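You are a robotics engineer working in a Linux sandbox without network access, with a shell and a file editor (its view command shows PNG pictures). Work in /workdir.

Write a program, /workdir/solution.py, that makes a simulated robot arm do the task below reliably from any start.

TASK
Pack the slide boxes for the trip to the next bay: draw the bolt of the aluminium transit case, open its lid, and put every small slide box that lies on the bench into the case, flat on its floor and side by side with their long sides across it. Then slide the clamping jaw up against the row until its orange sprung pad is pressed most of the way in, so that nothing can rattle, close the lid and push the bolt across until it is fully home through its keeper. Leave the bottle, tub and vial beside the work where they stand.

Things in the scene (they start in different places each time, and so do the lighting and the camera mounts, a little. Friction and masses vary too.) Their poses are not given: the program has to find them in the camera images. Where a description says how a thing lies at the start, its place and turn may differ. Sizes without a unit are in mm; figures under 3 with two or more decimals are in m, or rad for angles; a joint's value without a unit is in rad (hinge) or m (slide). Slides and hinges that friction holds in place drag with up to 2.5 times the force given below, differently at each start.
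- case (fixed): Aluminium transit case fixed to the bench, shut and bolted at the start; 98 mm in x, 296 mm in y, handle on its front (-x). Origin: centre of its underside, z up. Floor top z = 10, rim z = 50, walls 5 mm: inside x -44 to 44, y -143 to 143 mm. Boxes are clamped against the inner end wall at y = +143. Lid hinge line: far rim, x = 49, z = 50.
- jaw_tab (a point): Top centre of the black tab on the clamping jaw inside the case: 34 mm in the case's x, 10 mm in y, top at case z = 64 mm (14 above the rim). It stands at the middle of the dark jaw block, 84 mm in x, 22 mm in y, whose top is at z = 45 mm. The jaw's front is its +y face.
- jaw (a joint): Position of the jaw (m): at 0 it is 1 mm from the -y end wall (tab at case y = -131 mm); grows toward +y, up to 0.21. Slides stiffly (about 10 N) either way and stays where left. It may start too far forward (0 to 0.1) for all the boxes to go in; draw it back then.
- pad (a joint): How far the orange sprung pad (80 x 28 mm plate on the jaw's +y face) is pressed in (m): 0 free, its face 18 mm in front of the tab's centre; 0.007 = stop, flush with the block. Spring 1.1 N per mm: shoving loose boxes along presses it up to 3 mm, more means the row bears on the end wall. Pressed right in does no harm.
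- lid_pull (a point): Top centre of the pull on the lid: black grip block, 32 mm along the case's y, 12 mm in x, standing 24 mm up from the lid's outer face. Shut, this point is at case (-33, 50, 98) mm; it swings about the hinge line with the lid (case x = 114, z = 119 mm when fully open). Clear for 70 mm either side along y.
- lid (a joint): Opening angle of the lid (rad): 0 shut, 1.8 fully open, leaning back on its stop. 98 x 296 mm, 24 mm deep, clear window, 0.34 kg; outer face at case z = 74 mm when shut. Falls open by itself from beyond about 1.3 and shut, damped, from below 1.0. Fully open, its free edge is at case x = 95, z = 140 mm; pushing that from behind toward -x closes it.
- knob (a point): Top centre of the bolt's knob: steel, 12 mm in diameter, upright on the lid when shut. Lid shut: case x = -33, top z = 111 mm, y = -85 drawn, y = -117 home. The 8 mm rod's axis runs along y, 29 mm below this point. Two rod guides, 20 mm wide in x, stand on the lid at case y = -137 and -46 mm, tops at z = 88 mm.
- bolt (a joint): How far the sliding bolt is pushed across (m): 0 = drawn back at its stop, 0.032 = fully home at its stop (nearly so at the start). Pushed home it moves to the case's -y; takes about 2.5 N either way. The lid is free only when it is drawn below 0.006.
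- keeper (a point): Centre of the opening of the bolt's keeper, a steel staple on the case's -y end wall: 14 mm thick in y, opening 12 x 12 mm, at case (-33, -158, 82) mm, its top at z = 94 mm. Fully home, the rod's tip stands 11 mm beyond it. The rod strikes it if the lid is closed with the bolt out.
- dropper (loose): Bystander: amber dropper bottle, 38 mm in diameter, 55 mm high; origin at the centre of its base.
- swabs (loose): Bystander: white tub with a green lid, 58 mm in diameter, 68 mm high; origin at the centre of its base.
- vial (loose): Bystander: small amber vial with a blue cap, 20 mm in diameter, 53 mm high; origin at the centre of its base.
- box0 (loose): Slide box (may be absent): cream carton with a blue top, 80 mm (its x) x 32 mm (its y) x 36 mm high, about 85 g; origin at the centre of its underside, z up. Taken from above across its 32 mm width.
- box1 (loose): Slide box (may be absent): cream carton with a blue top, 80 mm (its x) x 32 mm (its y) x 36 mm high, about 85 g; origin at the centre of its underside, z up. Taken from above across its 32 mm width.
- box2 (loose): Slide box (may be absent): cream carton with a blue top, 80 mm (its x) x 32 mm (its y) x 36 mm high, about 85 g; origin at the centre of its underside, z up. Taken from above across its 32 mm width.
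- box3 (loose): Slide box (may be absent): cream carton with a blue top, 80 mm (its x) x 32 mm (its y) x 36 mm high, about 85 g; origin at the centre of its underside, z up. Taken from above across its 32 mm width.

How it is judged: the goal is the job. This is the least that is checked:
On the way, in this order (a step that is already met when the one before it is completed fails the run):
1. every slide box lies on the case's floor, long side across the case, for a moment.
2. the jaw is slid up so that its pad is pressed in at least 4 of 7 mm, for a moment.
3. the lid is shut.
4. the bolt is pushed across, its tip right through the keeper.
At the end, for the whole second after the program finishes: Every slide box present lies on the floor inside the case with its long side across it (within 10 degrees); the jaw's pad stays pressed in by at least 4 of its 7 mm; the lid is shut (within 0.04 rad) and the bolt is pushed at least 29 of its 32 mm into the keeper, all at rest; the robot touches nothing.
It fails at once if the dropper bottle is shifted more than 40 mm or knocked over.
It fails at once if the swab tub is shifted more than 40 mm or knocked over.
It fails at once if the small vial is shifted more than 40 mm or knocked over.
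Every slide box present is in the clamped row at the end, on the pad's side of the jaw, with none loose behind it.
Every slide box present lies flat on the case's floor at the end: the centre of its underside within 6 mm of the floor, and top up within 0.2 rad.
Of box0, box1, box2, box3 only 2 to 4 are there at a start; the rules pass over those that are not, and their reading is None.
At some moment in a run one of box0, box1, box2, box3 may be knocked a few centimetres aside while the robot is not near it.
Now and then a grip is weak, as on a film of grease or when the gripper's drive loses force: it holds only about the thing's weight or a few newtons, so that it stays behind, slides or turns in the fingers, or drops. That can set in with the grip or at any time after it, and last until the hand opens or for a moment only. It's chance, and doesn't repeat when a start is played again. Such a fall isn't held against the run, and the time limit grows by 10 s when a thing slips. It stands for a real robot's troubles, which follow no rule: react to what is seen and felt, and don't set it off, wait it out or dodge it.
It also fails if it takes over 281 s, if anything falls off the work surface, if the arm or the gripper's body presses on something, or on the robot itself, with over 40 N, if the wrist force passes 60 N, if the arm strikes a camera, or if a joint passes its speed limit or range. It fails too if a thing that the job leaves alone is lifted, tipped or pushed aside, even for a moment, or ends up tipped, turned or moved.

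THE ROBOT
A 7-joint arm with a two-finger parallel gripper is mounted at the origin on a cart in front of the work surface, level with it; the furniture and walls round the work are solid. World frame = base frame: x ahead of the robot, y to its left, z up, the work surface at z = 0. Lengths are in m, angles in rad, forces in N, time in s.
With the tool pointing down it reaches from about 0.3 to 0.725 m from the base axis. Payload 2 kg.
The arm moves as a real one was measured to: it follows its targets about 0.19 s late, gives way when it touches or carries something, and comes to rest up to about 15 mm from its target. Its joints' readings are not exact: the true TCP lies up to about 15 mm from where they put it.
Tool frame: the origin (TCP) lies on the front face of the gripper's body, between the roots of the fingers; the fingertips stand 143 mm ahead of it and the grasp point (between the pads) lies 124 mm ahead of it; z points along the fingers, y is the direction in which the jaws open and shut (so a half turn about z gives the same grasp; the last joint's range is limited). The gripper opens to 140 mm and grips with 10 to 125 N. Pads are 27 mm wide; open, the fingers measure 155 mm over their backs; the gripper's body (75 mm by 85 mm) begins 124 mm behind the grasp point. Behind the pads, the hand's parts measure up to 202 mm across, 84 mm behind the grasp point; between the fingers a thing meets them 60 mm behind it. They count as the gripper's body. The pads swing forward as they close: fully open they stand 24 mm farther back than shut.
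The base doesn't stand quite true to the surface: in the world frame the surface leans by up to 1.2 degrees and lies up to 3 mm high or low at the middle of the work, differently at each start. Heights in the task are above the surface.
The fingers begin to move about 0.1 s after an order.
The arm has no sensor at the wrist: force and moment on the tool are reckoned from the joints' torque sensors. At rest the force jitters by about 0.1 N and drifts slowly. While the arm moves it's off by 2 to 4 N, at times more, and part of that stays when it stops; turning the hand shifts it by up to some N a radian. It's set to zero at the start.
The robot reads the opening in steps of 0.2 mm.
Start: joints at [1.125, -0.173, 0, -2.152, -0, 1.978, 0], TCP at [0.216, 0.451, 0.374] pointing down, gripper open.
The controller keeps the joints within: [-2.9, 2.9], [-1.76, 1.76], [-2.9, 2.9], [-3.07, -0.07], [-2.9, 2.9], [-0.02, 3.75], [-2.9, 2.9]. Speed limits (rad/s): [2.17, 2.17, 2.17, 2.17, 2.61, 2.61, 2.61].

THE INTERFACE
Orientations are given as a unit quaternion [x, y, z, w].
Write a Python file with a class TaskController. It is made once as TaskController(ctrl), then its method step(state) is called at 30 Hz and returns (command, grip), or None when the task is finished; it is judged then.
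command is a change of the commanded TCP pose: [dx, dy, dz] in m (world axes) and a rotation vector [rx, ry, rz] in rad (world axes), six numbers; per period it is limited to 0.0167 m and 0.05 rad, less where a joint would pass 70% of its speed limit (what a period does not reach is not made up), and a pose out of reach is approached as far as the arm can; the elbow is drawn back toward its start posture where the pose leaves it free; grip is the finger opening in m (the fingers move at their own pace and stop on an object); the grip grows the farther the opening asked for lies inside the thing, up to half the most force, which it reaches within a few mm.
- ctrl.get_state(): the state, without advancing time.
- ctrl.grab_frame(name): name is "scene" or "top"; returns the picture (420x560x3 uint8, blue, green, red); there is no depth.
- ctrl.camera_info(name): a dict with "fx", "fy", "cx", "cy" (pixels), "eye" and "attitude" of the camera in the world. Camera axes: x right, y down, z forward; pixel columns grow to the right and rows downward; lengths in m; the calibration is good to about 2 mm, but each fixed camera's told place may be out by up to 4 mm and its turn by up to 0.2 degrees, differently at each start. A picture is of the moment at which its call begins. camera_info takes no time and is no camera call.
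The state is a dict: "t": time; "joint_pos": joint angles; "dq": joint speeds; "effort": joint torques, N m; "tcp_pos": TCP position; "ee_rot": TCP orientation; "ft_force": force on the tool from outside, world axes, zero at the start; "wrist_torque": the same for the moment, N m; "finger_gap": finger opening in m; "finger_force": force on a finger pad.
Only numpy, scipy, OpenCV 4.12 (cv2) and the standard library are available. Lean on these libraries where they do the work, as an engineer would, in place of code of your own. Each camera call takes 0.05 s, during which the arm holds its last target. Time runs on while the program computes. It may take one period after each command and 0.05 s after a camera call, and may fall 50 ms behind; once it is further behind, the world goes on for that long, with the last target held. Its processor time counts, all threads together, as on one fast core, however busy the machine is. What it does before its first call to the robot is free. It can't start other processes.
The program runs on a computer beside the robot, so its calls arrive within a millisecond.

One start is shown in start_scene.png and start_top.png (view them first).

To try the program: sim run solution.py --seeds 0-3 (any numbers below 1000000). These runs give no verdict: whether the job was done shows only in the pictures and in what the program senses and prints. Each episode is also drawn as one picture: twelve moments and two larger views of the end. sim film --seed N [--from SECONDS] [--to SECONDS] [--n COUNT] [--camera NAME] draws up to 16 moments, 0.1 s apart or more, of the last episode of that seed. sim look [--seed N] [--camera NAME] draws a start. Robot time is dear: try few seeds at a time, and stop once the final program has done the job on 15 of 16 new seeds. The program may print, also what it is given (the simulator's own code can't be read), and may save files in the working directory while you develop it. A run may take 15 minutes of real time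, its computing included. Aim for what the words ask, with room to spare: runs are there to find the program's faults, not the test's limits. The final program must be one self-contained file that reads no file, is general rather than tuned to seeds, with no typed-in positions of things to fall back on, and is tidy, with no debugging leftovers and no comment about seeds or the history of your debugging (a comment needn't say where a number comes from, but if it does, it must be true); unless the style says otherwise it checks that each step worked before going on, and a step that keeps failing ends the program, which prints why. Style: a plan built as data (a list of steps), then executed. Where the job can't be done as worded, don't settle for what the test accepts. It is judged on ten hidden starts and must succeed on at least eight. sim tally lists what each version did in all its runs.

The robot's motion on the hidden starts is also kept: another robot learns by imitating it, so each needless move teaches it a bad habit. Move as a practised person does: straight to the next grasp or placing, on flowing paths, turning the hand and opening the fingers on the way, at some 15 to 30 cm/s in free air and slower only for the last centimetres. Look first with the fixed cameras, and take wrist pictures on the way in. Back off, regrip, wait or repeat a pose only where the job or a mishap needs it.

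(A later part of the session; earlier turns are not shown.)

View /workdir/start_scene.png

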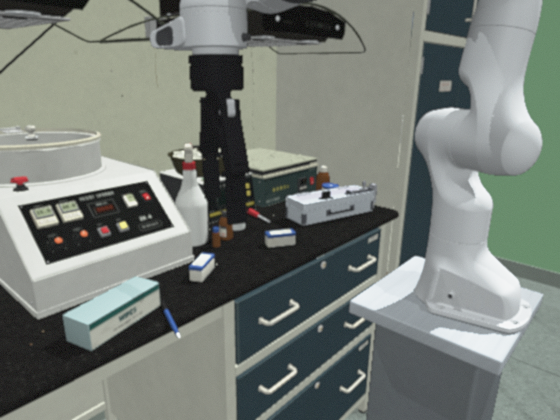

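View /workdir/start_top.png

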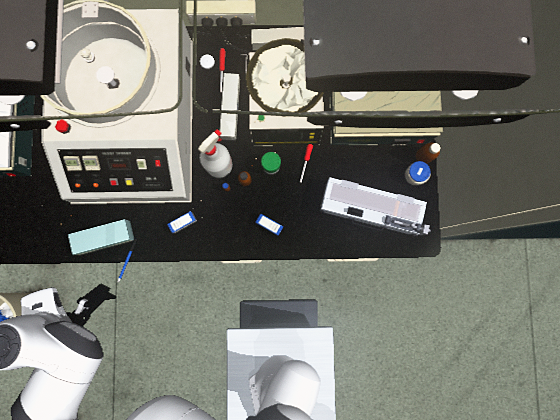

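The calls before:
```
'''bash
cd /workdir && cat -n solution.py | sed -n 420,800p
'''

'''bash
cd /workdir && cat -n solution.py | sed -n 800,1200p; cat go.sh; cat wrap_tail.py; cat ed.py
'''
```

```text
   420	    def __init__(self, state):
   421	        self.sense(state)
   422	        self.sent_pos, self.sent_attitude = np.array(state["tcp_pos"]), self.attitude
   423	        self.times = [self.now]
   424	        self.knots = [np.append(self.tip, [self.attitude.as_euler("ZYX")[0], 0.0])]
   425	        self.trim = np.zeros(6)
   426	        self.soft_axis = None       # the hand gives way along this direction
   427	        self.grip = state["finger_gap"]
   428	        self.next_grip = None       # (opening, height): ordered once the fingertips are that high
   429	        self.load = None            # width of the thing that has to stay in the hand
   430	        self.pushing = False        # a large force is expected
   431	        self.strained = 0           # periods for which the force has been large
   432	
   433	    def sense(self, state):
   434	        self.state, self.now, self.gap = state, state["t"], state["finger_gap"]
   435	        self.attitude = Rotation.from_quat(state["ee_rot"])
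   436	        self.tip = state["tcp_pos"] + self.attitude.apply(TIP_AHEAD * UP)
   437	        self.force = np.array(state["ft_force"])
   438	        self.squeeze = state["finger_force"]
   439	
   440	    @property
   441	    def goal(self):
   442	        return self.knots[-1].copy()
   443	
   444	    def holds(self, width):
   445	        """Whether a thing of this width is between the fingers, which bend a little under load."""
   446	        return abs(self.gap + FINGER_GIVE * self.squeeze - width) < 0.004 and self.gap > self.grip + 0.0003
   447	
   448	    def mishap(self):
   449	        """What has gone wrong in this period, if anything."""
   450	        if self.load and not self.holds(self.load):
   451	            return "it slipped out of the fingers"
   452	        self.strained = self.strained + 1 if np.linalg.norm(self.force) > BUMP_FORCE else 0
   453	        if self.strained == 3 and not self.pushing:
   454	            return "the hand ran into something"
   455	        return None
   456	
   457	    def path(self, t):
   458	        knots = np.transpose(self.knots)
   459	        return np.array([np.interp(t - self.BLEND_LAGS, self.times, k) @ self.BLEND_WEIGHTS for k in knots])
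   460	
   461	    def command(self):
   462	        if self.next_grip and self.tip[2] > self.next_grip[1]:
   463	            self.grip, self.next_grip = self.next_grip[0], None
   464	        pose, due = self.path(self.now - self.PERIOD), self.path(self.now - self.DELAY)
   465	        rate = (self.path(self.now) - self.path(self.now - 2 * self.PERIOD)) / (2 * self.PERIOD)
   466	        twist = np.append(rate[:3], rate[3] * UP - rate[4] * turn(pose[3])[:, 1])
   467	        error = np.append(due[:3] - self.tip, (hand_attitude(*due[3:]) * self.attitude.inv()).as_rotvec())
   468	        if self.soft_axis is not None:
   469	            error[:3] -= self.soft_axis * (self.soft_axis @ error[:3])
   470	            self.trim[:3] -= 0.15 * self.soft_axis * (self.soft_axis @ self.trim[:3])
   471	        limit = np.repeat([0.06, 0.35], 3)
   472	        calm = 1 / (1 + (np.linalg.norm(due[:3] - pose[:3]) / (self.DELAY * self.CALM_SPEED)) ** 2)
   473	        self.trim = np.clip(self.trim + calm * self.GAIN_I * self.PERIOD * error, -limit, limit)
   474	        jacobian = tip_jacobian(self.state["joint_pos"])
   475	        speeds = np.linalg.pinv(jacobian) @ twist
   476	        lead = self.STICTION * np.tanh(speeds / 0.02) + self.DRAG * speeds
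   477	        extra = jacobian @ lead + self.GAIN_P * error + self.trim
   478	        attitude = Rotation.from_rotvec(extra[3:]) * hand_attitude(*pose[3:])
   479	        shift = pose[:3] + extra[:3] - attitude.apply(TIP_AHEAD * UP) - self.sent_pos
   480	        spin = (attitude * self.sent_attitude.inv()).as_rotvec()
   481	        shift *= min(1.0, 0.016 / (np.linalg.norm(shift) + 1e-12))
   482	        spin *= min(1.0, 0.049 / (np.linalg.norm(spin) + 1e-12))
   483	        self.sent_pos = self.sent_pos + shift
   484	        self.sent_attitude = Rotation.from_rotvec(spin) * self.sent_attitude
   485	        return np.append(shift, spin), self.grip
   486	
   487	    def head_for(self, pose, speed):
   488	        """Add a leg to the path."""
   489	        last = self.goal
   490	        swing = np.arctan2(pose[1], pose[0]) - np.arctan2(last[1], last[0])
   491	        angle = max(abs(pose[3] - last[3]), 0.85 * abs(pose[3] - last[3] - swing), 2.7 * abs(pose[4] - last[4]))
   492	        duration = max(np.linalg.norm(pose[:3] - last[:3]) / speed, angle / self.TURN_RATE, 1e-3)
   493	        start = max(self.now, self.times[-1]) + 1e-6
   494	        self.times = self.times[-40:] + [start, start + duration]
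   495	        self.knots = self.knots[-40:] + [last, np.array(pose, float)]
   496	
   497	    def move(self, pose, speed):
   498	        """Go toward a pose; returns in time for the next leg to blend in."""
   499	        self.head_for(pose, speed)
   500	        while self.now < self.times[-1] - self.PERIOD:
   501	            yield
   502	
   503	    def travel(self, pose):
   504	        """Cross free air to a pose, easing off before it."""
   505	        way = pose - self.goal
   506	        distance = np.linalg.norm(way[:3])
   507	        if distance > 0.08:
   508	            self.head_for(pose - way * 0.04 / distance, FAST)
   509	        yield from self.move(pose, 0.17)
   510	
   511	    def arrived(self):
   512	        return self.now > self.times[-1] + self.BLEND_LAGS[-1] + self.DELAY
   513	
   514	    def lag(self):
   515	        """How far the fingertips are behind their path."""
   516	        return self.path(self.now - self.DELAY)[:3] - self.tip
   517	
   518	    def wait(self, seconds, until=lambda: False):
   519	        end = self.now + seconds
   520	        while self.now < end and not until():
   521	            yield
   522	
   523	    def brake(self):
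   524	        """Drop the rest of the path and come smoothly to rest."""
   525	        pose = np.array([np.interp(self.now, self.times, k) for k in np.transpose(self.knots)])
   526	        past = sum(t < self.now for t in self.times)
   527	        self.times, self.knots = self.times[:past] + [self.now], self.knots[:past] + [pose]
   528	
   529	    def halt(self, direction):
   530	        """End the path where the hand is and stop pressing along a direction."""
   531	        pose = self.path(self.now - self.DELAY)
   532	        pose[:3] += direction * (direction @ (self.tip - pose[:3]))
   533	        self.times, self.knots = [self.now], [pose]
   534	        self.trim[:3] -= direction * (direction @ self.trim[:3])
   535	
   536	    def feel(self, legs, direction, limit, good_enough=lambda: False):
   537	        """Follow (pose, speed) legs until something resists by `limit` N; returns whether it did."""
   538	        before = self.force.copy()
   539	        for pose, speed in legs:
   540	            self.head_for(pose, speed)
   541	        while not (self.arrived() or good_enough()):
   542	            yield
   543	            if (before - self.force) @ direction > limit and self.lag() @ direction > 0.002:
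   544	                self.halt(direction)
   545	                return True
   546	        return False
   547	
   548	    def shove(self, legs, direction, limit, stop_in_reach, far_enough=lambda: False):
   549	        """Slide something along legs until it stands at a stop; returns whether it does.
   550	
   551	        At a stop the force grows while the hand stays where it is.
   552	        """
   553	        trim, start = self.trim.copy(), self.tip @ direction
   554	        mark = [start, self.force @ direction]
   555	
   556	        def finished():
   557	            place, force = self.tip @ direction, self.force @ direction
   558	            if place > mark[0] + 0.001:
   559	                mark[:] = place, force
   560	            return far_enough() or place > start + 0.012 and stop_in_reach() and mark[1] - force > 5
   561	
   562	        self.pushing = True
   563	        stopped = (yield from self.feel(legs, direction, limit, finished)) or not self.arrived()
   564	        self.halt(direction)
   565	        self.trim, self.pushing, self.strained = trim, False, -10     # time for the force to ebb
   566	        return stopped
   567	
   568	    def fingers(self, opening):
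   569	        """Go to an opening, gently when closing, and wait until the fingers stand still."""
   570	        self.next_grip, self.load = None, None
   571	        while self.grip > opening + 0.005:
   572	            self.grip -= 0.005
   573	            yield
   574	        self.grip = opening
   575	        yield from self.wait(0.13)
   576	        for _ in range(40):
   577	            gap = self.gap
   578	            yield
   579	            if abs(self.gap - gap) < 0.0003:
   580	                break
   581	
   582	
   583	class Offset:
   584	    """Kalman estimate of (arm's reading - cameras' position).
   585	
   586	    The arm's share of it turns with the base joint; the cameras' share is fixed in the world.
   587	    """
   588	
   589	    def __init__(self):
   590	        self.value = np.zeros(6)
   591	        self.spread = np.diag([0.005, 0.005, 0.005, 0.003, 0.003, 0.003]) ** 2
   592	
   593	    @staticmethod
   594	    def basis(point):
   595	        return np.hstack([turn(np.arctan2(point[1], point[0])), np.eye(3)])
   596	
   597	    def at(self, point):
   598	        return self.basis(point) @ self.value
   599	
   600	    def observe(self, point, direction, reading, noise):
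   601	        """Take in that direction . offset = reading at a point."""
   602	        row = direction @ self.basis(point)
   603	        self.spread += np.eye(6) * 0.0005 ** 2
   604	        gain = self.spread @ row / (row @ self.spread @ row + noise ** 2)
   605	        self.value = self.value + gain * (reading - row @ self.value)
   606	        self.spread -= np.outer(gain, row @ self.spread)
   607	
   608	
   609	# ------------------------------------------------------------------------------------- job
   610	
   611	Step = namedtuple("Step", "name action arguments tries", defaults=[(), 4])
   612	Box = namedtuple("Box", "pose room")    # upright on the bench, and the room for a finger on either side
   613	Stray = namedtuple("Stray", "pose length upright")      # a box that cannot be packed as it lies
   614	
   615	
   616	class TaskController:
   617	    def __init__(self, ctrl):
   618	        self.ctrl = ctrl
   619	        self.top, self.scene = Camera(ctrl, "top"), Camera(ctrl, "scene")
   620	        self.arm = Arm(ctrl.get_state())
   621	        self.offset = Offset()
   622	        self.bench = self.case = self.background = self.knob_shift = self.box_shift = None
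   623	        self.knob_y, self.tab_y = KNOB_HOME_Y, None
   624	        self.total = 0
   625	        self.loose, self.strays = [], []
   626	        self.seated = []            # (case y, turn from square) of each box in the case
   627	        self.picked_from = self.work_area = self.last_look = None
   628	        self.done, self.tries, self.in_doubt = set(), Counter(), False
   629	        self.job = self.execute()
   630	
   631	    def step(self, state):
   632	        arm = self.arm
   633	        arm.sense(state)
   634	        mishap = arm.mishap()
   635	        try:
   636	            if mishap:
   637	                self.job.throw(StepFailed(mishap))
   638	            else:
   639	                next(self.job)
   640	        except StopIteration:
   641	            return None
   642	        return arm.command()
   643	
   644	    # The plan
   645	
   646	    def make_plan(self):
   647	        """The steps still to do, as far as they follow from what has been seen."""
   648	        look = Step("find the boxes and the jaw", self.look_round, tries=12)
   649	        if self.case is None:
   650	            return [Step("survey the bench", self.survey)]
   651	        if self.in_doubt:
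   652	            return [look]
   653	        if self.strays:
   654	            return [Step("put a stray box right", self.rescue, (self.strays[0],), tries=6)]
   655	        plan = [Step("draw the bolt", self.draw_bolt), Step("open the lid", self.open_lid)]
   656	        if self.tab_y is None:
   657	            plan.append(look)
   658	        else:
   659	            if self.tab_y > self.tab_limit():
   660	                plan.append(Step("draw the jaw back", self.draw_jaw))
   661	            plan += [Step(f"pack box {i + 1}", self.pack_box, tries=6) for i in range(len(self.seated), self.total)]
   662	            plan += [Step("clamp the row", self.clamp_row), Step("close the lid", self.close_lid),
   663	                     Step("push the bolt home", self.push_bolt)]
   664	        return [step for step in plan if step.name not in self.done]
   665	
   666	    def execute(self):
   667	        plan, reason = [], "it had no effect"
   668	        while "push the bolt home" not in self.done:
   669	            plan = plan or self.make_plan()
   670	            step = plan.pop(0)
   671	            if self.tries[step.name] == step.tries:
   672	                print(f"Stopped: could not {step.name} in {step.tries} tries ({reason}).")
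   673	                return
   674	            self.tries[step.name] += 1
   675	            try:
   676	                yield from step.action(*step.arguments)
   677	            except StepFailed as reported:
   678	                reason = reported
   679	                print(f"{self.arm.now:.1f} s, {step.name}: {reason}")
   680	                self.in_doubt = "open the lid" in self.done and "clamp the row" not in self.done
   681	                plan = [] if self.case is None else [Step("back off", self.back_off, tries=20)]
   682	        print("Done: the boxes are clamped and the case is shut and bolted.")
   683	
   684	    def free_slots(self):
   685	        """Case y for each box still to go in, from the end wall on, with finger room to its neighbours."""
   686	        pitch, slots = BOX_W + SLOT_GAP, []
   687	        y = INNER_Y - SLOT_GAP - BOX_W / 2
   688	        for taken, askew in sorted(self.seated, reverse=True) + [(-np.inf, 0.0)]:
   689	            apart = pitch + BOX_L / 2 * max(abs(askew) - 0.05, 0.0)
   690	            while y > taken + apart - 0.003 and len(slots) + len(self.seated) < self.total:
   691	                slots.append(y)
   692	                y -= pitch
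   693	            y = taken - apart
   694	        return slots
   695	
   696	    def tab_limit(self):
   697	        """How far forward the jaw's tab may stand while the remaining boxes go in."""
   698	        return min(self.free_slots(), default=np.inf) - BOX_W / 2 - SLOT_GAP - PAD_FREE + 0.002
   699	
   700	    # Frames
   701	
   702	    def hand_pose(self, point, yaw, lean=0.0):
   703	        """The pose that puts the fingertips at a point the cameras see."""
   704	        return np.append(point + self.offset.at(point), [yaw, lean])
   705	
   706	    def at(self, x, y, z, yaw=0.0, lean=0.0):
   707	        """The pose that puts the fingertips at a point of the case's frame."""
   708	        point = self.bench.place(self.case, [x, y, z])
   709	        return self.hand_pose(point, self.case[2] + yaw, max(lean, (point[0] - UPRIGHT_REACH) / 0.35))
   710	
   711	    def with_height(self, pose, z):
   712	        """The same pose with the fingertips z above the bench."""
   713	        return np.array([*pose[:2], self.bench.height(pose) + self.offset.at(pose)[2] + z, *pose[3:]])
   714	
   715	    def in_case(self, point):
   716	        return self.bench.local(self.case, point - self.offset.at(point))
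   717	
   718	    def tip_in_case(self):
   719	        return self.in_case(self.arm.tip)
   720	
   721	    def case_axis(self, index):
   722	        return turn(self.case[2])[:, index]
   723	
   724	    def learn(self, index, true_value):
   725	        """The fingertips are known to be at true_value along an axis of the case."""
   726	        axis, tip = self.case_axis(index), self.arm.tip
   727	        self.offset.observe(tip, axis, axis @ self.offset.at(tip) + self.tip_in_case()[index] - true_value, 0.0006)
   728	
   729	    # Looking
   730	
   731	    def survey(self):
   732	        above, self.background = self.top.grab(), self.scene.grab()
   733	        yield
   734	        case, boxes = find_case(above, self.top, Bench()), find_boxes(above, self.top, Bench())
   735	        if case is None or len(boxes) < 2:
   736	            raise StepFailed("the case or the boxes are not to be seen")
   737	        self.bench = level_bench(self.background, self.scene, self.top, case, boxes)
   738	        self.case = case = find_case(above, self.top, self.bench)
   739	        if case is None:
   740	            raise StepFailed("the case is not to be seen")
   741	        self.tab_y = find_tab(above, self.top, self.bench, case, least=6)   # faint through the window
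   742	        self.loose = self.boxes_on_bench(above)
   743	        self.total = len(self.loose)
   744	        self.work_area = bare_bench(above)
   745	        for box in self.loose:
   746	            self.work_area |= box_silhouette(self.top, self.bench, box.pose, above.shape, 0.008)
   747	        self.work_area |= silhouette(self.top, self.bench, case, (-0.06, -0.16, 0), (0.06, 0.16, LID_Z), above.shape)
   748	        self.work_area &= ~silhouette(self.top, self.bench, case, (0.046, -0.155, 0.045), (0.13, 0.155, 0.15), above.shape)
   749	        self.knob_shift = match_case(self.background, self.scene, self.bench, case)[0](KNOB_HOME_Y)
   750	        matches = [match_box(self.background, self.scene, self.bench, box.pose) for box in self.loose]
   751	        self.box_shift = max(matches, key=lambda match: match[1])[0]
   752	        yield
   753	
   754	    def over_case(self, pose):
   755	        x, y, _ = self.bench.local(self.case, np.append(pose[:2], 0.0))
   756	        return abs(x) < CASE_X + 0.012 and abs(y) < CASE_Y + 0.012
   757	
   758	    def boxes_on_bench(self, above):
   759	        poses = [np.array([x, y, grip_yaw(yaw)]) for x, y, yaw, _ in find_boxes(above, self.top, self.bench)]
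   760	        things = clutter(above)
   761	        return [Box(pose, room_beside(things, self.top, self.bench, pose, BOX_W / 2))
   762	                for pose in poses if not self.over_case(pose)]
   763	
   764	    def seat_of(self, pose):
   765	        """(case y, turn from square) if a box seen from above lies across the case's floor, else None."""
   766	        x, y, _ = self.bench.local(self.case, np.append(pose[:2], 0.0))
   767	        askew = wrap_half(pose[2] - self.case[2])
   768	        return (y, askew) if abs(x) < 0.008 and abs(askew) < 0.3 and pose[3] > 0.9 and self.tab_y < y < INNER_Y else None
   769	
   770	    def track_case(self):
   771	        """Update the jaw and the boxes in the case from above; what the arm hides keeps its place."""
   772	        above = self.top.grab()
   773	        self.tab_y = find_tab(above, self.top, self.bench, self.case) or self.tab_y
   774	        seen = list(filter(None, map(self.seat_of, find_boxes(above, self.top, self.bench, FLOOR_Z))))
   775	        if seen and self.seated:
   776	            apart = np.array([[(a[0] - b[0]) ** 2 for b in seen] for a in self.seated])
   777	            for old, new in zip(*optimize.linear_sum_assignment(apart)):
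   778	                if apart[old, new] > 0.004 ** 2 or abs(seen[new][1]) > 0.1:
   779	                    self.seated[old] = seen[new]
   780	
   781	    def track_boxes(self):
   782	        """Update the boxes on the bench from above; returns the poses seen. One hidden by the arm keeps its place."""
   783	        seen = self.boxes_on_bench(self.top.grab())
   784	        if not seen:
   785	            return []
   786	        apart = np.array([[np.linalg.norm(a.pose[:2] - b.pose[:2]) for b in seen] for a in self.loose])
   787	        pairs = list(zip(*optimize.linear_sum_assignment(apart)))
   788	        knocked = any(apart[pair] > 0.008 for pair in pairs)
   789	        for old, new in pairs:
   790	            room = seen[new].room if knocked else np.maximum(seen[new].room, self.loose[old].room)
   791	            self.loose[old] = Box(seen[new].pose, room)
   792	        return [box.pose for box in seen]
   793	
   794	    def sight_fingers(self):
   795	        """Learn the offset across the scene camera's view from a picture of the fingertips."""
   796	        shift, score = match_fingers(self.scene.grab(), self.background, self.scene, self.arm.state)
   797	        if score > 0.7:
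   798	            for row, pixels in zip(self.scene.gradient(self.arm.tip), self.knob_shift - shift):
   799	                self.offset.observe(self.arm.tip, row, pixels, 0.4)
   800
```

```text
   800	
   801	    def sees_lid_shut(self):
   802	        return lid_is_shut(self.scene.grab(), self.background, self.scene, self.bench, self.case)
   803	
   804	    def stands_at(self, pose, oblique, least_score=0.55):
   805	        """Whether the scene picture shows a box standing on the bench in this pose."""
   806	        shift, score = match_box(oblique, self.scene, self.bench, pose)
   807	        return score > least_score and np.linalg.norm(shift - self.box_shift) < 3
   808	
   809	    def look_round(self):
   810	        """Take the arm out of the cameras' way and find every box and the jaw again."""
   811	        arm = self.arm
   812	        yield from arm.travel(LOOKOUT)
   813	        yield from arm.wait(1.0, arm.arrived)
   814	        above, oblique = self.top.grab(), self.scene.grab()
   815	        yield
   816	        self.loose, self.seated, self.strays = [], [], []
   817	        self.last_look, unexplained = above, self.work_area.copy()
   818	        for box in self.boxes_on_bench(above):
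   819	            unexplained &= ~box_silhouette(self.top, self.bench, box.pose, above.shape, 0.004)
   820	            shift, score = match_box(oblique, self.scene, self.bench, box.pose)
   821	            if score > 0.65 and shift[1] < -3:      # it is propped up on something
   822	                self.strays.append(Stray(box.pose, BOX_L, True))
   823	            else:
   824	                self.loose.append(box)
   825	        if self.loose and all(box.room.min() < FINGER_ROOM for box in self.loose):
   826	            self.strays.append(Stray(self.loose[0].pose, BOX_L, True))
   827	        self.tab_y = find_tab(above, self.top, self.bench, self.case) or self.tab_y
   828	        if self.tab_y is None:
   829	            raise StepFailed("the jaw's pad is not to be seen")
   830	        inside = list(filter(self.over_case, find_boxes(above, self.top, self.bench, FLOOR_Z)))
   831	        for pose in inside:
   832	            unexplained &= ~box_silhouette(self.top, self.bench, pose, above.shape, 0.003)
   833	            shift, score = match_box(oblique, self.scene, self.bench, pose, FLOOR_Z + BOX_H)
   834	            on_top = score > 0.7 and abs(shift[1]) < 5
   835	            if self.seat_of(pose) and not on_top:
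   836	                self.seated.append(self.seat_of(pose))
   837	            else:
   838	                self.strays.append(Stray(pose, BOX_L, True))
   839	        self.total = max(self.total, len(self.loose) + len(self.seated))
   840	        if not self.strays and self.tab_limit() < TAB_BACK_Y:
   841	            self.strays.append(Stray(min(inside, key=self.seat_of), BOX_L, True))
   842	        if not self.strays and len(self.loose) + len(self.seated) < self.total:
   843	            toppled = find_toppled(above, self.top, self.bench, unexplained)
   844	            self.strays = [Stray(pose, length, False) for pose, length in sorted(toppled, key=lambda t: -t[1])]
   845	            if not self.strays:
   846	                raise StepFailed("a box is not to be seen")
   847	        self.in_doubt = False
   848	        yield
   849	
   850	    def free_spot(self, leaving):
   851	        """A bare place beside the case and near the bench's front, once a box has left its place."""
   852	        bare = bare_bench(self.last_look)
   853	        if not self.over_case(leaving):
   854	            bare |= box_silhouette(self.top, self.bench, leaving, bare.shape, 0.004)
   855	        bare = cv2.morphologyEx(bare.astype(np.uint8), cv2.MORPH_CLOSE, np.ones((3, 3), np.uint8))
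   856	        pixels = np.argwhere(bare)[::3]
   857	        points = self.top.lift(pixels[:, ::-1], self.bench, 0.0)
   858	        clear = cv2.distanceTransform(bare, cv2.DIST_L2, 5)[tuple(pixels.T)] * self.top.eye[2] / self.top.focal[0]
   859	        reach = np.hypot(points[:, 0], points[:, 1])
   860	        merit = np.minimum(clear, 0.065) - 0.1 * reach - 0.02 * np.linalg.norm(points[:, :2] - leaving[:2], axis=1)
   861	        beside = (points - [*self.case[:2], 0.0]) @ self.case_axis(1) > CASE_Y
   862	        return points[np.where(beside & (reach > 0.38), merit, -np.inf).argmax()]
   863	
   864	    # Shared motions
   865	
   866	    def rise(self, z, speed):
   867	        """Straight up until the fingertips are at least z above the bench."""
   868	        pose = self.with_height(self.arm.goal, z)
   869	        if pose[2] > self.arm.goal[2]:
   870	            yield from self.arm.move(pose, speed)
   871	
   872	    def lower(self, legs, what, limit=8):
   873	        """Go down along legs; fails on touching something before the end."""
   874	        arm = self.arm
   875	        if (yield from arm.feel(legs, -UP, limit, lambda: arm.tip[2] < legs[-1][0][2] + 0.003)):
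   876	            raise StepFailed(f"the fingers came down on {what}")
   877	
   878	    def grip_fixed(self, width, squeeze, axis, what):
   879	        """Close on a part of the case, letting it centre the hand."""
   880	        arm = self.arm
   881	        arm.soft_axis = axis
   882	        yield from arm.fingers(width - squeeze)
   883	        yield from arm.wait(0.1)
   884	        arm.halt(axis)
   885	        if not arm.holds(width):
   886	            raise StepFailed(f"{what} is not between the fingers")
   887	        arm.load = width
   888	
   889	    def back_off(self):
   890	        """After a failed step: stop, put down what is held, let go and get clear."""
   891	        arm, spot = self.arm, self.picked_from
   892	        arm.soft_axis, arm.next_grip, arm.load, arm.pushing = None, None, None, False
   893	        self.picked_from = None
   894	        strain = np.linalg.norm(arm.force)
   895	        if strain > BUMP_FORCE / 2:
   896	            arm.halt(arm.force / strain)
   897	            arm.trim[:] = 0.0
   898	        else:
   899	            arm.brake()
   900	        if spot is not None and arm.holds(BOX_W):
   901	            yield from self.rise(CARRY_Z + 0.015, NEAR)
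   902	            yield from arm.wait(0.4)
   903	            if arm.holds(BOX_W):
   904	                yield from self.pass_lid(spot)
   905	                yield from self.set_down(spot)
   906	            return
   907	        if arm.squeeze > 2 and arm.grip > 0:
   908	            yield from arm.fingers(arm.gap + 0.012)
   909	        _, y, z = self.tip_in_case()
   910	        yield from self.rise(CARRY_Z if y > CASE_Y else 0.17 if z > 0.11 else 0.125, NEAR)
   911	        if spot is not None and self.stands_at(self.loose[0].pose, self.scene.grab(), 0.8):
   912	            self.in_doubt = False       # the box stayed behind and can be taken again as it is
   913	
   914	    def pass_lid(self, spot):
   915	        """Between the case and a spot on the bench, keep a held box in front of the open lid."""
   916	        x, y, _ = self.in_case(spot[:3])
   917	        if x > -0.02 and y > CASE_Y:
   918	            via = self.at(-0.02, min(y, CASE_Y + 0.05), CARRY_Z)
   919	            yield from self.arm.move(np.append(via[:3], (via[3:] + spot[3:]) / 2), FAST)
   920	
   921	    def set_down(self, spot):
   922	        arm = self.arm
   923	        yield from arm.travel(self.with_height(spot, CARRY_Z + 0.015))
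   924	        yield from arm.feel([(self.with_height(spot, 0.05), NEAR), (self.with_height(spot, 0.0), 0.05)], -UP, 5)
   925	        yield from arm.fingers(arm.gap + 0.022)
   926	        yield from self.rise(CARRY_Z, 0.2)
   927	
   928	    # Bolt and lid
   929	
   930	    def draw_bolt(self):
   931	        arm, across, y = self.arm, np.pi / 2, self.knob_y + 0.002
   932	        arm.grip = 0.050
   933	        yield from arm.travel(self.at(KNOB_X, y + 0.02, 0.155, across))
   934	        yield from arm.move(self.at(KNOB_X, y, 0.128, across), 0.07)
   935	        self.sight_fingers()
   936	        yield from self.lower([(self.at(KNOB_X, y, 0.097, across), 0.08)], "the bolt")
   937	        # If the knob is missed, the next try reaches for it a little to one side, then to the other.
   938	        self.knob_y += 0.012 if self.tries["draw the bolt"] % 2 else -0.024
   939	        yield from self.grip_fixed(KNOB_WIDTH, 0.008, self.case_axis(0), "the knob")
   940	        self.learn(0, KNOB_X)
   941	        _, start, z = self.tip_in_case()
   942	        self.knob_y, at_stop = y, start + KNOB_DRAWN_Y - y
   943	
   944	        def drawn():
   945	            knob = y + self.tip_in_case()[1] - start
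   946	            self.knob_y = np.clip(knob - 0.009, KNOB_HOME_Y, KNOB_DRAWN_Y)      # where to regrip after a slip
   947	            return knob > KNOB_DRAWN_Y - 0.008
   948	
   949	        stopped = yield from arm.shove([(self.at(KNOB_X, at_stop + 0.004, z, across), 0.07),
   950	                                        (self.at(KNOB_X, at_stop + 0.035, z, across), SLOW)],
   951	                                       self.case_axis(1), 18, drawn)
   952	        if not (stopped and (drawn() or self.tries["draw the bolt"] > 1)):
   953	            raise StepFailed("the bolt did not reach its stop")
   954	        yield from arm.fingers(0.030)
   955	        arm.soft_axis = None
   956	        self.done.add("draw the bolt")
   957	        yield from self.rise(0.130, NEAR)
   958	
   959	    def open_lid(self):
   960	        arm = self.arm
   961	        if self.tries["open the lid"] > 1 and not (yield from self.watch_lid_fall()):
   962	            yield from self.nudge_lid_open()
   963	        else:
   964	            yield from self.swing_lid_open()
   965	        if self.sees_lid_shut():
   966	            raise StepFailed("the lid is still shut")
   967	        self.done.add("open the lid")
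   968	        yield from arm.move(self.at(0.030, PULL_Y + 0.03, 0.175), FAST)
   969	
   970	    def swing_lid_open(self):
   971	        """Take the pull by its ends and lead it round the hinge, letting it pivot between the pads."""
   972	        arm, pivot_z, tip_below = self.arm, PULL_TOP_Z - 0.006, 0.007
   973	        arm.grip = 0.056
   974	        yield from arm.travel(self.at(PULL_X, PULL_Y, 0.128))
   975	        yield from self.lower([(self.at(PULL_X, PULL_Y, pivot_z - tip_below), 0.08)], "the pull")
   976	        yield from self.grip_fixed(PULL_LENGTH, 0.0018, self.case_axis(1), "the pull")
   977	        self.learn(1, PULL_Y)
   978	        hinge = np.array([CASE_X, PULL_Y, RIM_Z - tip_below])
   979	        radius, shut = np.hypot(CASE_X - PULL_X, pivot_z - RIM_Z), np.arctan2(pivot_z - RIM_Z, CASE_X - PULL_X)
   980	        for angle in shut + np.linspace(0.1, 1.55, 16):
   981	            arm.head_for(self.at(*hinge + radius * np.array([-np.cos(angle), 0, np.sin(angle)])), 0.10)
   982	        before, opened = arm.force.copy(), 0.0
   983	        while opened < 1.48 and not arm.arrived() and np.linalg.norm(arm.force - before) < 22:
   984	            outward = (self.tip_in_case() - hinge) * [1, 0, 1]
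   985	            opened = np.arctan2(outward[2], -outward[0]) - shut
   986	            arm.soft_axis = turn(self.case[2]) @ outward / np.linalg.norm(outward)
   987	            yield
   988	        if opened < 0.15:
   989	            self.done.discard("draw the bolt")
   990	            self.knob_y = (KNOB_HOME_Y + KNOB_DRAWN_Y) / 2
   991	        if opened < 1.4:
   992	            raise StepFailed("the lid does not come")
   993	        arm.soft_axis = None
   994	        yield from arm.fingers(0.054)
   995	        yield from arm.move(self.at(0.075, PULL_Y, 0.175), 0.16)
   996	
   997	    def nudge_lid_open(self):
   998	        """A lid let go near its balance is pushed the rest of the way from the front."""
   999	        arm = self.arm
  1000	        arm.grip = 0.0
  1001	        for x, z, speed in ((-0.045, 0.175, FAST), (-0.045, 0.115, NEAR), (0.042, 0.115, NEAR), (0.020, 0.175, NEAR)):
  1002	            yield from arm.move(self.at(x, PULL_Y, z), speed)
  1003	
  1004	    def watch_lid_fall(self):
  1005	        """Give the lid the time it takes to fall shut; returns whether it did."""
  1006	        for _ in range(16):
  1007	            if self.sees_lid_shut():
  1008	                return True
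  1009	            yield from self.arm.wait(0.15)
  1010	        return False
  1011	
  1012	    def close_lid(self):
  1013	        arm, y, push_z = self.arm, -0.005, 0.120
  1014	        behind = LID_EDGE_OPEN_X + FINGER_WIDTH / 2 + 0.016
  1015	        yield from arm.move(self.at(0.015, y, 0.172), FAST)
  1016	        yield from arm.move(self.at(behind, y, 0.172), FAST)
  1017	        yield from arm.move(self.at(behind, y, push_z), 0.10)
  1018	        yield from arm.move(self.at(0.015, y, push_z), NEAR)
  1019	        yield from arm.move(self.at(KNOB_X, KNOB_DRAWN_Y + 0.026, 0.130), 0.10)
  1020	        if not (yield from self.watch_lid_fall()):
  1021	            raise StepFailed("the lid is not shut")
  1022	        self.done.add("close the lid")
  1023	
  1024	    def push_bolt(self):
  1025	        arm, reach, z = self.arm, KNOB_WIDTH / 2 + PUSH_REACH, 0.096
  1026	        start, home = KNOB_DRAWN_Y + reach + 0.014, KNOB_HOME_Y + reach
  1027	        yield from arm.move(self.at(KNOB_X, start, 0.130), NEAR)
  1028	        yield from self.lower([(self.at(KNOB_X, start, z), 0.08)], "the bolt")
  1029	        stopped = yield from arm.shove([(self.at(KNOB_X, home - 0.004, z), 0.07),
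  1030	                                        (self.at(KNOB_X, home - 0.035, z), SLOW)], -self.case_axis(1), 22,
  1031	                                       lambda: self.tip_in_case()[1] < home + 0.007)
  1032	        short = self.tip_in_case()[1] - home
  1033	        if not stopped or short > 0.007:
  1034	            raise StepFailed(f"the bolt stands {1000 * short:.0f} mm from home")
  1035	        yield from arm.move(self.at(KNOB_X, home + 0.012, 0.120), NEAR)
  1036	        yield from arm.move(self.at(KNOB_X, home + 0.020, 0.160), 0.2)
  1037	        yield from arm.wait(1.0, arm.arrived)
  1038	        self.done.add("push the bolt home")
  1039	
  1040	    # Boxes
  1041	
  1042	    def pack_box(self):
  1043	        seen = self.track_boxes()
  1044	        mouth = self.bench.place(self.case, [0, CASE_Y, 0])[:2]
  1045	        self.loose.sort(key=lambda box: (box.room.min() < FINGER_ROOM, np.linalg.norm(box.pose[:2] - mouth)))
  1046	        box = self.loose[0]
  1047	        if box.room.min() < FINGER_ROOM:
  1048	            raise StepFailed("there is no room for the fingers beside the box")
  1049	        hidden = any(box.pose is pose for pose in seen) and not self.stands_at(box.pose, self.scene.grab(), 0.75)
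  1050	        yield from self.pick(box, watch=not hidden)
  1051	        slot_y = self.free_slots()[0]
  1052	        yield from self.put_in(slot_y)
  1053	        del self.loose[0]
  1054	        self.seated.append((slot_y, 0.0))
  1055	
  1056	    def pick(self, box, watch):
  1057	        """Take a box from the bench; with `watch`, the scene camera checks on the way that it has not moved."""
  1058	        arm = self.arm
  1059	        margins = np.clip(0.45 * (box.room - FINGER_THICKNESS), 0.004, 0.014)
  1060	        spot = self.hand_pose(self.bench.place(box.pose, [0, (margins[1] - margins[0]) / 2, TIP_ABOVE_BASE]),
  1061	                              box.pose[2])
  1062	        arm.next_grip = (BOX_W + margins.sum(), self.with_height(arm.goal, RIM_Z + 0.005)[2])
  1063	        yield from self.rise(CARRY_Z - 0.015, 0.2)
  1064	        yield from arm.travel(self.with_height(spot, CARRY_Z))
  1065	        if watch and not self.stands_at(box.pose, self.scene.grab()):
  1066	            raise StepFailed("the box is no longer where it was seen")
  1067	        yield from self.lower([(self.with_height(spot, 0.060), 0.16), (spot, 0.09)], "something")
  1068	        self.track_case()
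  1069	        if self.tab_y > self.tab_limit() + 0.003:
  1070	            raise StepFailed("the room for it in the case is gone")
  1071	        yield from arm.fingers(BOX_W - 0.012)
  1072	        if not arm.holds(BOX_W):
  1073	            raise StepFailed("the box is not between the fingers")
  1074	        arm.load, self.picked_from = BOX_W, spot
  1075	        yield from self.rise(CARRY_Z, 0.2)
  1076	
  1077	    def put_in(self, slot_y):
  1078	        """Dip the box's near end into the case, bring it to the front wall and level it on the way down."""
  1079	        arm, front = self.arm, -self.case_axis(0)
  1080	
  1081	        def near_edge_at(x, z, lean):
  1082	            c, s = np.cos(lean), np.sin(lean)
  1083	            return self.at(x + BOX_L / 2 * c - TIP_ABOVE_BASE * s, slot_y,
  1084	                           z + BOX_L / 2 * s + TIP_ABOVE_BASE * c, 0, lean)
  1085	
  1086	        entry_x, entry_z = -0.033, RIM_Z - 0.014
  1087	        dipped = near_edge_at(entry_x, entry_z, ENTRY_LEAN)
  1088	        yield from self.pass_lid(self.picked_from)
  1089	        yield from arm.travel(near_edge_at(entry_x - 0.002, 0.085, ENTRY_LEAN))
  1090	        if (yield from arm.feel([(dipped, 0.09), (near_edge_at(entry_x - 0.032, entry_z, ENTRY_LEAN), SLOW)],
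  1091	                                -UP, 8, lambda: arm.tip[2] < dipped[2] + 0.004)):
  1092	            raise StepFailed("the box came down on the rim")
  1093	        before = arm.force.copy()
  1094	        yield from arm.feel([], front, 7, lambda: (before - arm.force) @ front > 2.5 and arm.lag() @ front > 0.004)
  1095	        if arm.arrived():
  1096	            raise StepFailed("the box did not meet the front wall")
  1097	        arm.halt(front)
  1098	        x = entry_x + (dipped[:3] - arm.tip) @ front + 0.002
  1099	
  1100	        def above_floor():
  1101	            return self.tip_in_case()[2] - FLOOR_Z - TIP_ABOVE_BASE
  1102	
  1103	        # The wall may rub on the way down, so a light touch counts only near the floor.
  1104	        stopped = yield from arm.feel([(near_edge_at(x, FLOOR_Z + 0.010, 0.0), 0.08),
  1105	                                       (near_edge_at(x, FLOOR_Z - 0.020, 0.0), SLOW)], -UP, 12,
  1106	                                      lambda: above_floor() < 0.010)
  1107	        stopped = stopped or (yield from arm.feel([], -UP, 4.5))
  1108	        if not stopped or above_floor() > 0.015:
  1109	            raise StepFailed("the box did not come to stand on the floor")
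  1110	        self.picked_from = None
  1111	        yield from arm.fingers(BOX_W + 0.007)
  1112	
  1113	    def rescue(self, stray):
  1114	        """Move a box that has fallen badly to a free place; a toppled one is given a quarter turn there."""
  1115	        arm = self.arm
  1116	        inside, on_end = self.over_case(stray.pose), stray.length < 0.055
  1117	        roll = not (inside or stray.upright)
  1118	        room_across, room_at_ends = (
  1119	            room_beside(clutter(self.last_look), self.top, self.bench, stray.pose[:3] + [0, 0, angle], size / 2).min()
  1120	            for angle, size in ((0.0, BOX_W), (np.pi / 2, BOX_L)))
  1121	        by_ends = not (inside or on_end) and (roll or room_across < min(FINGER_ROOM + 0.006, room_at_ends))
  1122	        facing = stray.pose[2] + np.pi / 2 * by_ends
  1123	        yaw = grip_yaw(facing)
  1124	        width = BOX_L if by_ends else (BOX_W + BOX_H) / 2
  1125	        z = 0.030 if inside else 0.045 if on_end else TIP_ABOVE_BASE - tip_setback(width)
  1126	        spot = self.hand_pose(self.bench.place(stray.pose, [0, 0, z]), yaw)
  1127	        arm.grip = width + (0.016 if inside else 0.026)
  1128	        yield from arm.travel(self.with_height(spot, 0.125))
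  1129	        if (yield from arm.feel([(self.with_height(spot, 0.09), NEAR), (spot, 0.06)], -UP, 6)):
  1130	            yield from arm.move(arm.goal + [0, 0, 0.003, 0, 0], SLOW)
  1131	        yield from arm.fingers(width - 0.016)
  1132	        if arm.squeeze < 2:
  1133	            raise StepFailed("the box is not between the fingers")
  1134	        arm.load = arm.gap + FINGER_GIVE * arm.squeeze
  1135	        yield from self.rise(CARRY_Z + 0.025, NEAR)
  1136	        spot = self.hand_pose(self.free_spot(stray.pose), yaw)
  1137	        if roll:
  1138	            # The wrist swings out along the bench, away from the case, and the blue side comes up.
  1139	            sign = np.sign(np.cos(facing - yaw))
  1140	            spot[3] = -sign * np.pi / 2
  1141	            yield from arm.move(self.with_height(spot, CARRY_Z), FAST)
  1142	            spot[4] = sign * ROLL_LEAN
  1143	        elif inside:
  1144	            yield from self.pass_lid(spot)
  1145	        yield from self.set_down(spot)
  1146	        self.in_doubt = True
  1147	        if roll:
  1148	            yield from arm.move(np.append(arm.goal[:3], [spot[3] / 2, 0.0]), FAST)
  1149	
  1150	    # Jaw
  1151	
  1152	    def finger_to_tab(self, side):
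  1153	        """Bring the shut fingers down beside the tab; returns their height and their y from its centre."""
  1154	        arm, reach = self.arm, side * (TAB_THICKNESS / 2 + PUSH_REACH)
  1155	        y = self.tab_y + reach + side * 0.010
  1156	        z = RIM_Z + (0.003 if y - FINGER_THICKNESS < -INNER_Y + 0.005 else 0.0)
  1157	        arm.next_grip = (0.0, self.with_height(arm.goal, RIM_Z + 0.005)[2])
  1158	        yield from self.rise(0.095, 0.2)
  1159	        yield from arm.travel(self.at(0, y, 0.095))
  1160	        if (yield from arm.feel([(self.at(0, y, z), 0.08)], -UP, 6, lambda: self.tip_in_case()[2] < z + 0.003)):
  1161	            z = self.tip_in_case()[2] + 0.002
  1162	            if z > 0.059:
  1163	                raise StepFailed("the fingers came down on the tab")
  1164	        return z, reach
  1165	
  1166	    def draw_jaw(self):
  1167	        arm, target_y = self.arm, max(self.tab_limit() - 0.010, TAB_BACK_Y)
  1168	        z, reach = yield from self.finger_to_tab(1)
  1169	        yield from arm.shove([(self.at(0, target_y + reach - 0.004, z), 0.07),
  1170	                              (self.at(0, target_y + reach - 0.030, z), 0.02)], -self.case_axis(1), 36,
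  1171	                             lambda: self.tip_in_case()[1] - reach < TAB_BACK_Y + 0.005,
  1172	                             lambda: self.tip_in_case()[1] - reach < target_y + 0.003)
  1173	        self.tab_y = self.tip_in_case()[1] - reach
  1174	        if self.tab_y > target_y + 0.005:
  1175	            raise StepFailed("the jaw did not slide back")
  1176	        yield from arm.move(self.at(0, self.tab_y + reach + 0.006, 0.075), NEAR)
  1177	
  1178	    def clamp_row(self):
  1179	        """Push the jaw until its pad is at its stop; where that happens tells whether the row is whole."""
  1180	        arm = self.arm
  1181	        if self.boxes_on_bench(self.top.grab()):
  1182	            raise StepFailed("a box still lies on the bench")
  1183	        z, reach = yield from self.finger_to_tab(-1)
  1184	        home = INNER_Y - self.total * BOX_W - (PAD_FREE - PAD_TRAVEL)
  1185	        stopped = yield from arm.shove([(self.at(0, home + reach, z), 0.09),
  1186	                                        (self.at(0, home + reach + 0.045, z), 0.025)], self.case_axis(1), 40,
  1187	                                       lambda: self.tip_in_case()[1] - reach > home - 0.007)
  1188	        self.tab_y = self.tip_in_case()[1] - reach
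  1189	        if not stopped or abs(self.tab_y - home) > 0.007:
  1190	            raise StepFailed(f"the jaw stands {1000 * (home - self.tab_y):.0f} mm from its place")
  1191	        self.done.add("clamp the row")
  1192	        yield from arm.move(self.at(0, self.tab_y + reach - 0.008, 0.075), NEAR)
cat solution.py wrap_tail.py > dev.py; [ -n "$2" ] && echo "$2" >> dev.py; sim run dev.py --seeds $1 | grep -v 'drawn, picture'; ls -t pics | head -1

import pickle, hashlib, time as _time
DROP = {}; SLIP = {}; CREEP = []
_Base = TaskController
class TaskController(_Base):
    def __init__(s, ctrl):
        s.log, s.pics, s.line = [], [], ''
        s.key = hashlib.md5(str(ctrl.camera_info('top')).encode()).hexdigest()[:6]
        class P:
            def __getattr__(p, n): return getattr(ctrl, n)
            def grab_frame(p, n):
                im = ctrl.grab_frame(n); s.pics.append((s.arm.now, n, im, s.arm.state)); return im
        super().__init__(P())
        feel = s.arm.feel
        def f(legs, d, lim, *a, **k):
            t0 = s.arm.now; r = yield from feel(legs, d, lim, *a, **k)
            if r or lim>20 or not legs: k = np.abs(d @ turn(s.case[2])).argmax(); s.line += ' %s=%.1f' % ('xyz'[k], s.tip_in_case()[k]*1e3)
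            return r
        s.arm.feel = f
    def make_plan(s):
        def w(st):
            def a(*x):
                s.line += ' | %.1f %s' % (s.arm.now, st.name)
                if st.name == 'open the lid': s.line += ' off%s n=%d jaw=%.3f case%s' % ((s.offset.at([.4,-.2])*1e3).round(0), s.total, (s.tab_y or 0)+.131, s.case.round(2))
                if st.name == 'close the lid': s.line += ' (jaw err %.1f)' % (1e3*(s.tab_y-(.132-.032*s.total)))
                yield from st.action(*x)
            return st._replace(action=a)
        return [w(st) for st in super().make_plan()]
    def put_in(s, y):
        if s.key in DROP and DROP[s.key][2] and not hasattr(s, 'td') and len(s.seated) == DROP[s.key][0]:
            a = s.arm; s.td = -9; spot = s.picked_from; mode = DROP[s.key][2]
            if mode == 'side':
                yield from s.set_down(spot)
                a.grip = .11; p = spot.copy(); p[3] = grip_yaw(p[3] + np.pi/2)
                yield from a.move(s.with_height(p, .1), FAST); yield from a.move(s.with_height(p, .006), .1); yield from a.wait(.8); yield from a.fingers(.06)
                spot = p
            yield from s.rise(.12, .2)
            p = np.array([.42, .12, 0, -np.pi/2, 0]); yield from a.move(s.with_height(p, .12), FAST); p[4] = 1.2
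            yield from a.move(s.with_height(p, .05), FAST); yield from a.wait(.8); yield from a.fingers(a.gap + .03)
            yield from s.rise(.13, .2); p[4] = 0; yield from a.move(s.with_height(p, .13), FAST); raise StepFailed('injected')
        yield from super().put_in(y)
    def clamp_row(s):
        yield from super().clamp_row()
        if s.key in CREEP:
            a = s.arm; yield from a.travel(LOOKOUT); yield from a.wait(1.)
            for k in range(3):
                ims = np.mean([s.top.grab() for _ in range(4)], 0); s.scene.grab()
                ys = np.arange(s.tab_y - .015, s.tab_y + .03, .0005)
                g = np.stack(np.broadcast_arrays(np.linspace(-.035, .035, 40)[None], ys[:, None], .042), -1)
                o = np.clip(sample(ims[..., 2] - ims[..., 0], s.top.project(s.bench.place(s.case, g))).mean(1), 0, None)
                gr = sample(ims.min(2), s.top.project(s.bench.place(s.case, g))).mean(1)[:38]
                print('creep t=%.1f orange area %.2f centre %.2f block centre %.2f' % (a.now, o.sum()*.5/200, 1e3*(o@ys)/o.sum(), 1e3*(gr@ys[:38])/gr.sum()))
                yield from a.wait(6.)
    def step(s, st):
        try:
            r = super().step(st)
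        except Exception:
            import traceback; print(traceback.format_exc()); r = None
        if r is not None and s.case is not None and s.key in SLIP:
            for i, (w, ax, v) in enumerate(SLIP[s.key]):
                if i not in s.__dict__.setdefault('sl', {}) and s.arm.load == w and s.tip_in_case()[ax] > v: s.sl[i] = s.arm.now
                if s.arm.now < s.sl.get(i, -9) + .25: r = (r[0], w + .012)
        if r is not None and s.case is not None and s.key in DROP:
            n, y, tilt = DROP[s.key]
            if not tilt and not hasattr(s, 'td') and s.arm.load == BOX_W and s.picked_from is not None and len(s.seated) == n and s.tip_in_case()[2] > .06 and s.tip_in_case()[1] < y: s.td = s.arm.now
            if hasattr(s, 'td') and s.arm.now < s.td + .15: r = (r[0], .05)
        if r is not None and s.case is not None:
            a = s.arm; R = turn(s.case[2]); due = a.path(a.now - a.DELAY)
            s.log.append(dict(t=a.now, tip=s.tip_in_case(), err=(a.tip-due[:3]) @ R, f=a.force @ R, m=st['wrist_torque'] @ R, trim=a.trim[:3] @ R, gap=a.gap, ff=st['finger_force'], q=st['joint_pos'], w=a.tip,
                 rerr=(a.attitude*hand_attitude(*due[3:]).inv()).as_rotvec() @ R, due=due, sp=a.sent_pos, sr=a.sent_attitude.as_quat(), tp=st['tcp_pos'], tr=st['ee_rot'], dq=st['dq']))
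        if r is None:
            s.top.grab(); s.scene.grab()
            a, b = s.pics[0][2].astype(int), s.pics[-2][2].astype(int)
            def cen(im, f, box):
                m = f(im) & box; return np.argwhere(m).mean(0) if m.sum() else np.zeros(2)
            P = s.top.lift(np.stack(np.meshgrid(np.arange(560), np.arange(420)), -1), s.bench, .05)
            reg = (P[..., 0] > .4) & (P[..., 0] < .69) & (P[..., 1] > -.07) & (P[..., 1] < .26)
            for bx in find_boxes(a.astype(np.float32), s.top, s.bench): reg &= ~box_silhouette(s.top, s.bench, bx, a.shape, .008)
            reg &= ~silhouette(s.top, s.bench, s.case, (-.06, -.16, 0), (.06, .16, .08), a.shape)
            dif = cv2.blur(np.abs(cv2.blur((a - b).astype(np.float32), (2, 2))).max(2), (2, 2))
            print(s.line); print('key', s.key, 'changed px near bystanders', int(((dif > 30) & reg).sum()))
            pickle.dump(dict(log=s.log, pics=s.pics, case=s.case, plane=s.bench and s.bench.plane, top_i=s.ctrl.camera_info('top'), scene_i=s.ctrl.camera_info('scene')), open('/workdir/d/r_%s.pkl' % s.key, 'wb'))
        return r
s=open('solution.py').read()
def rep(a,b):
    global s
    assert s.count(a)>=1,a
    s=s.replace(a,b)
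def between(a,b,new):
    global s
    i=s.index(a);j=s.index(b,i);s=s[:i]+new+s[j:]
def save(): open('solution.py','w').write(s)
```

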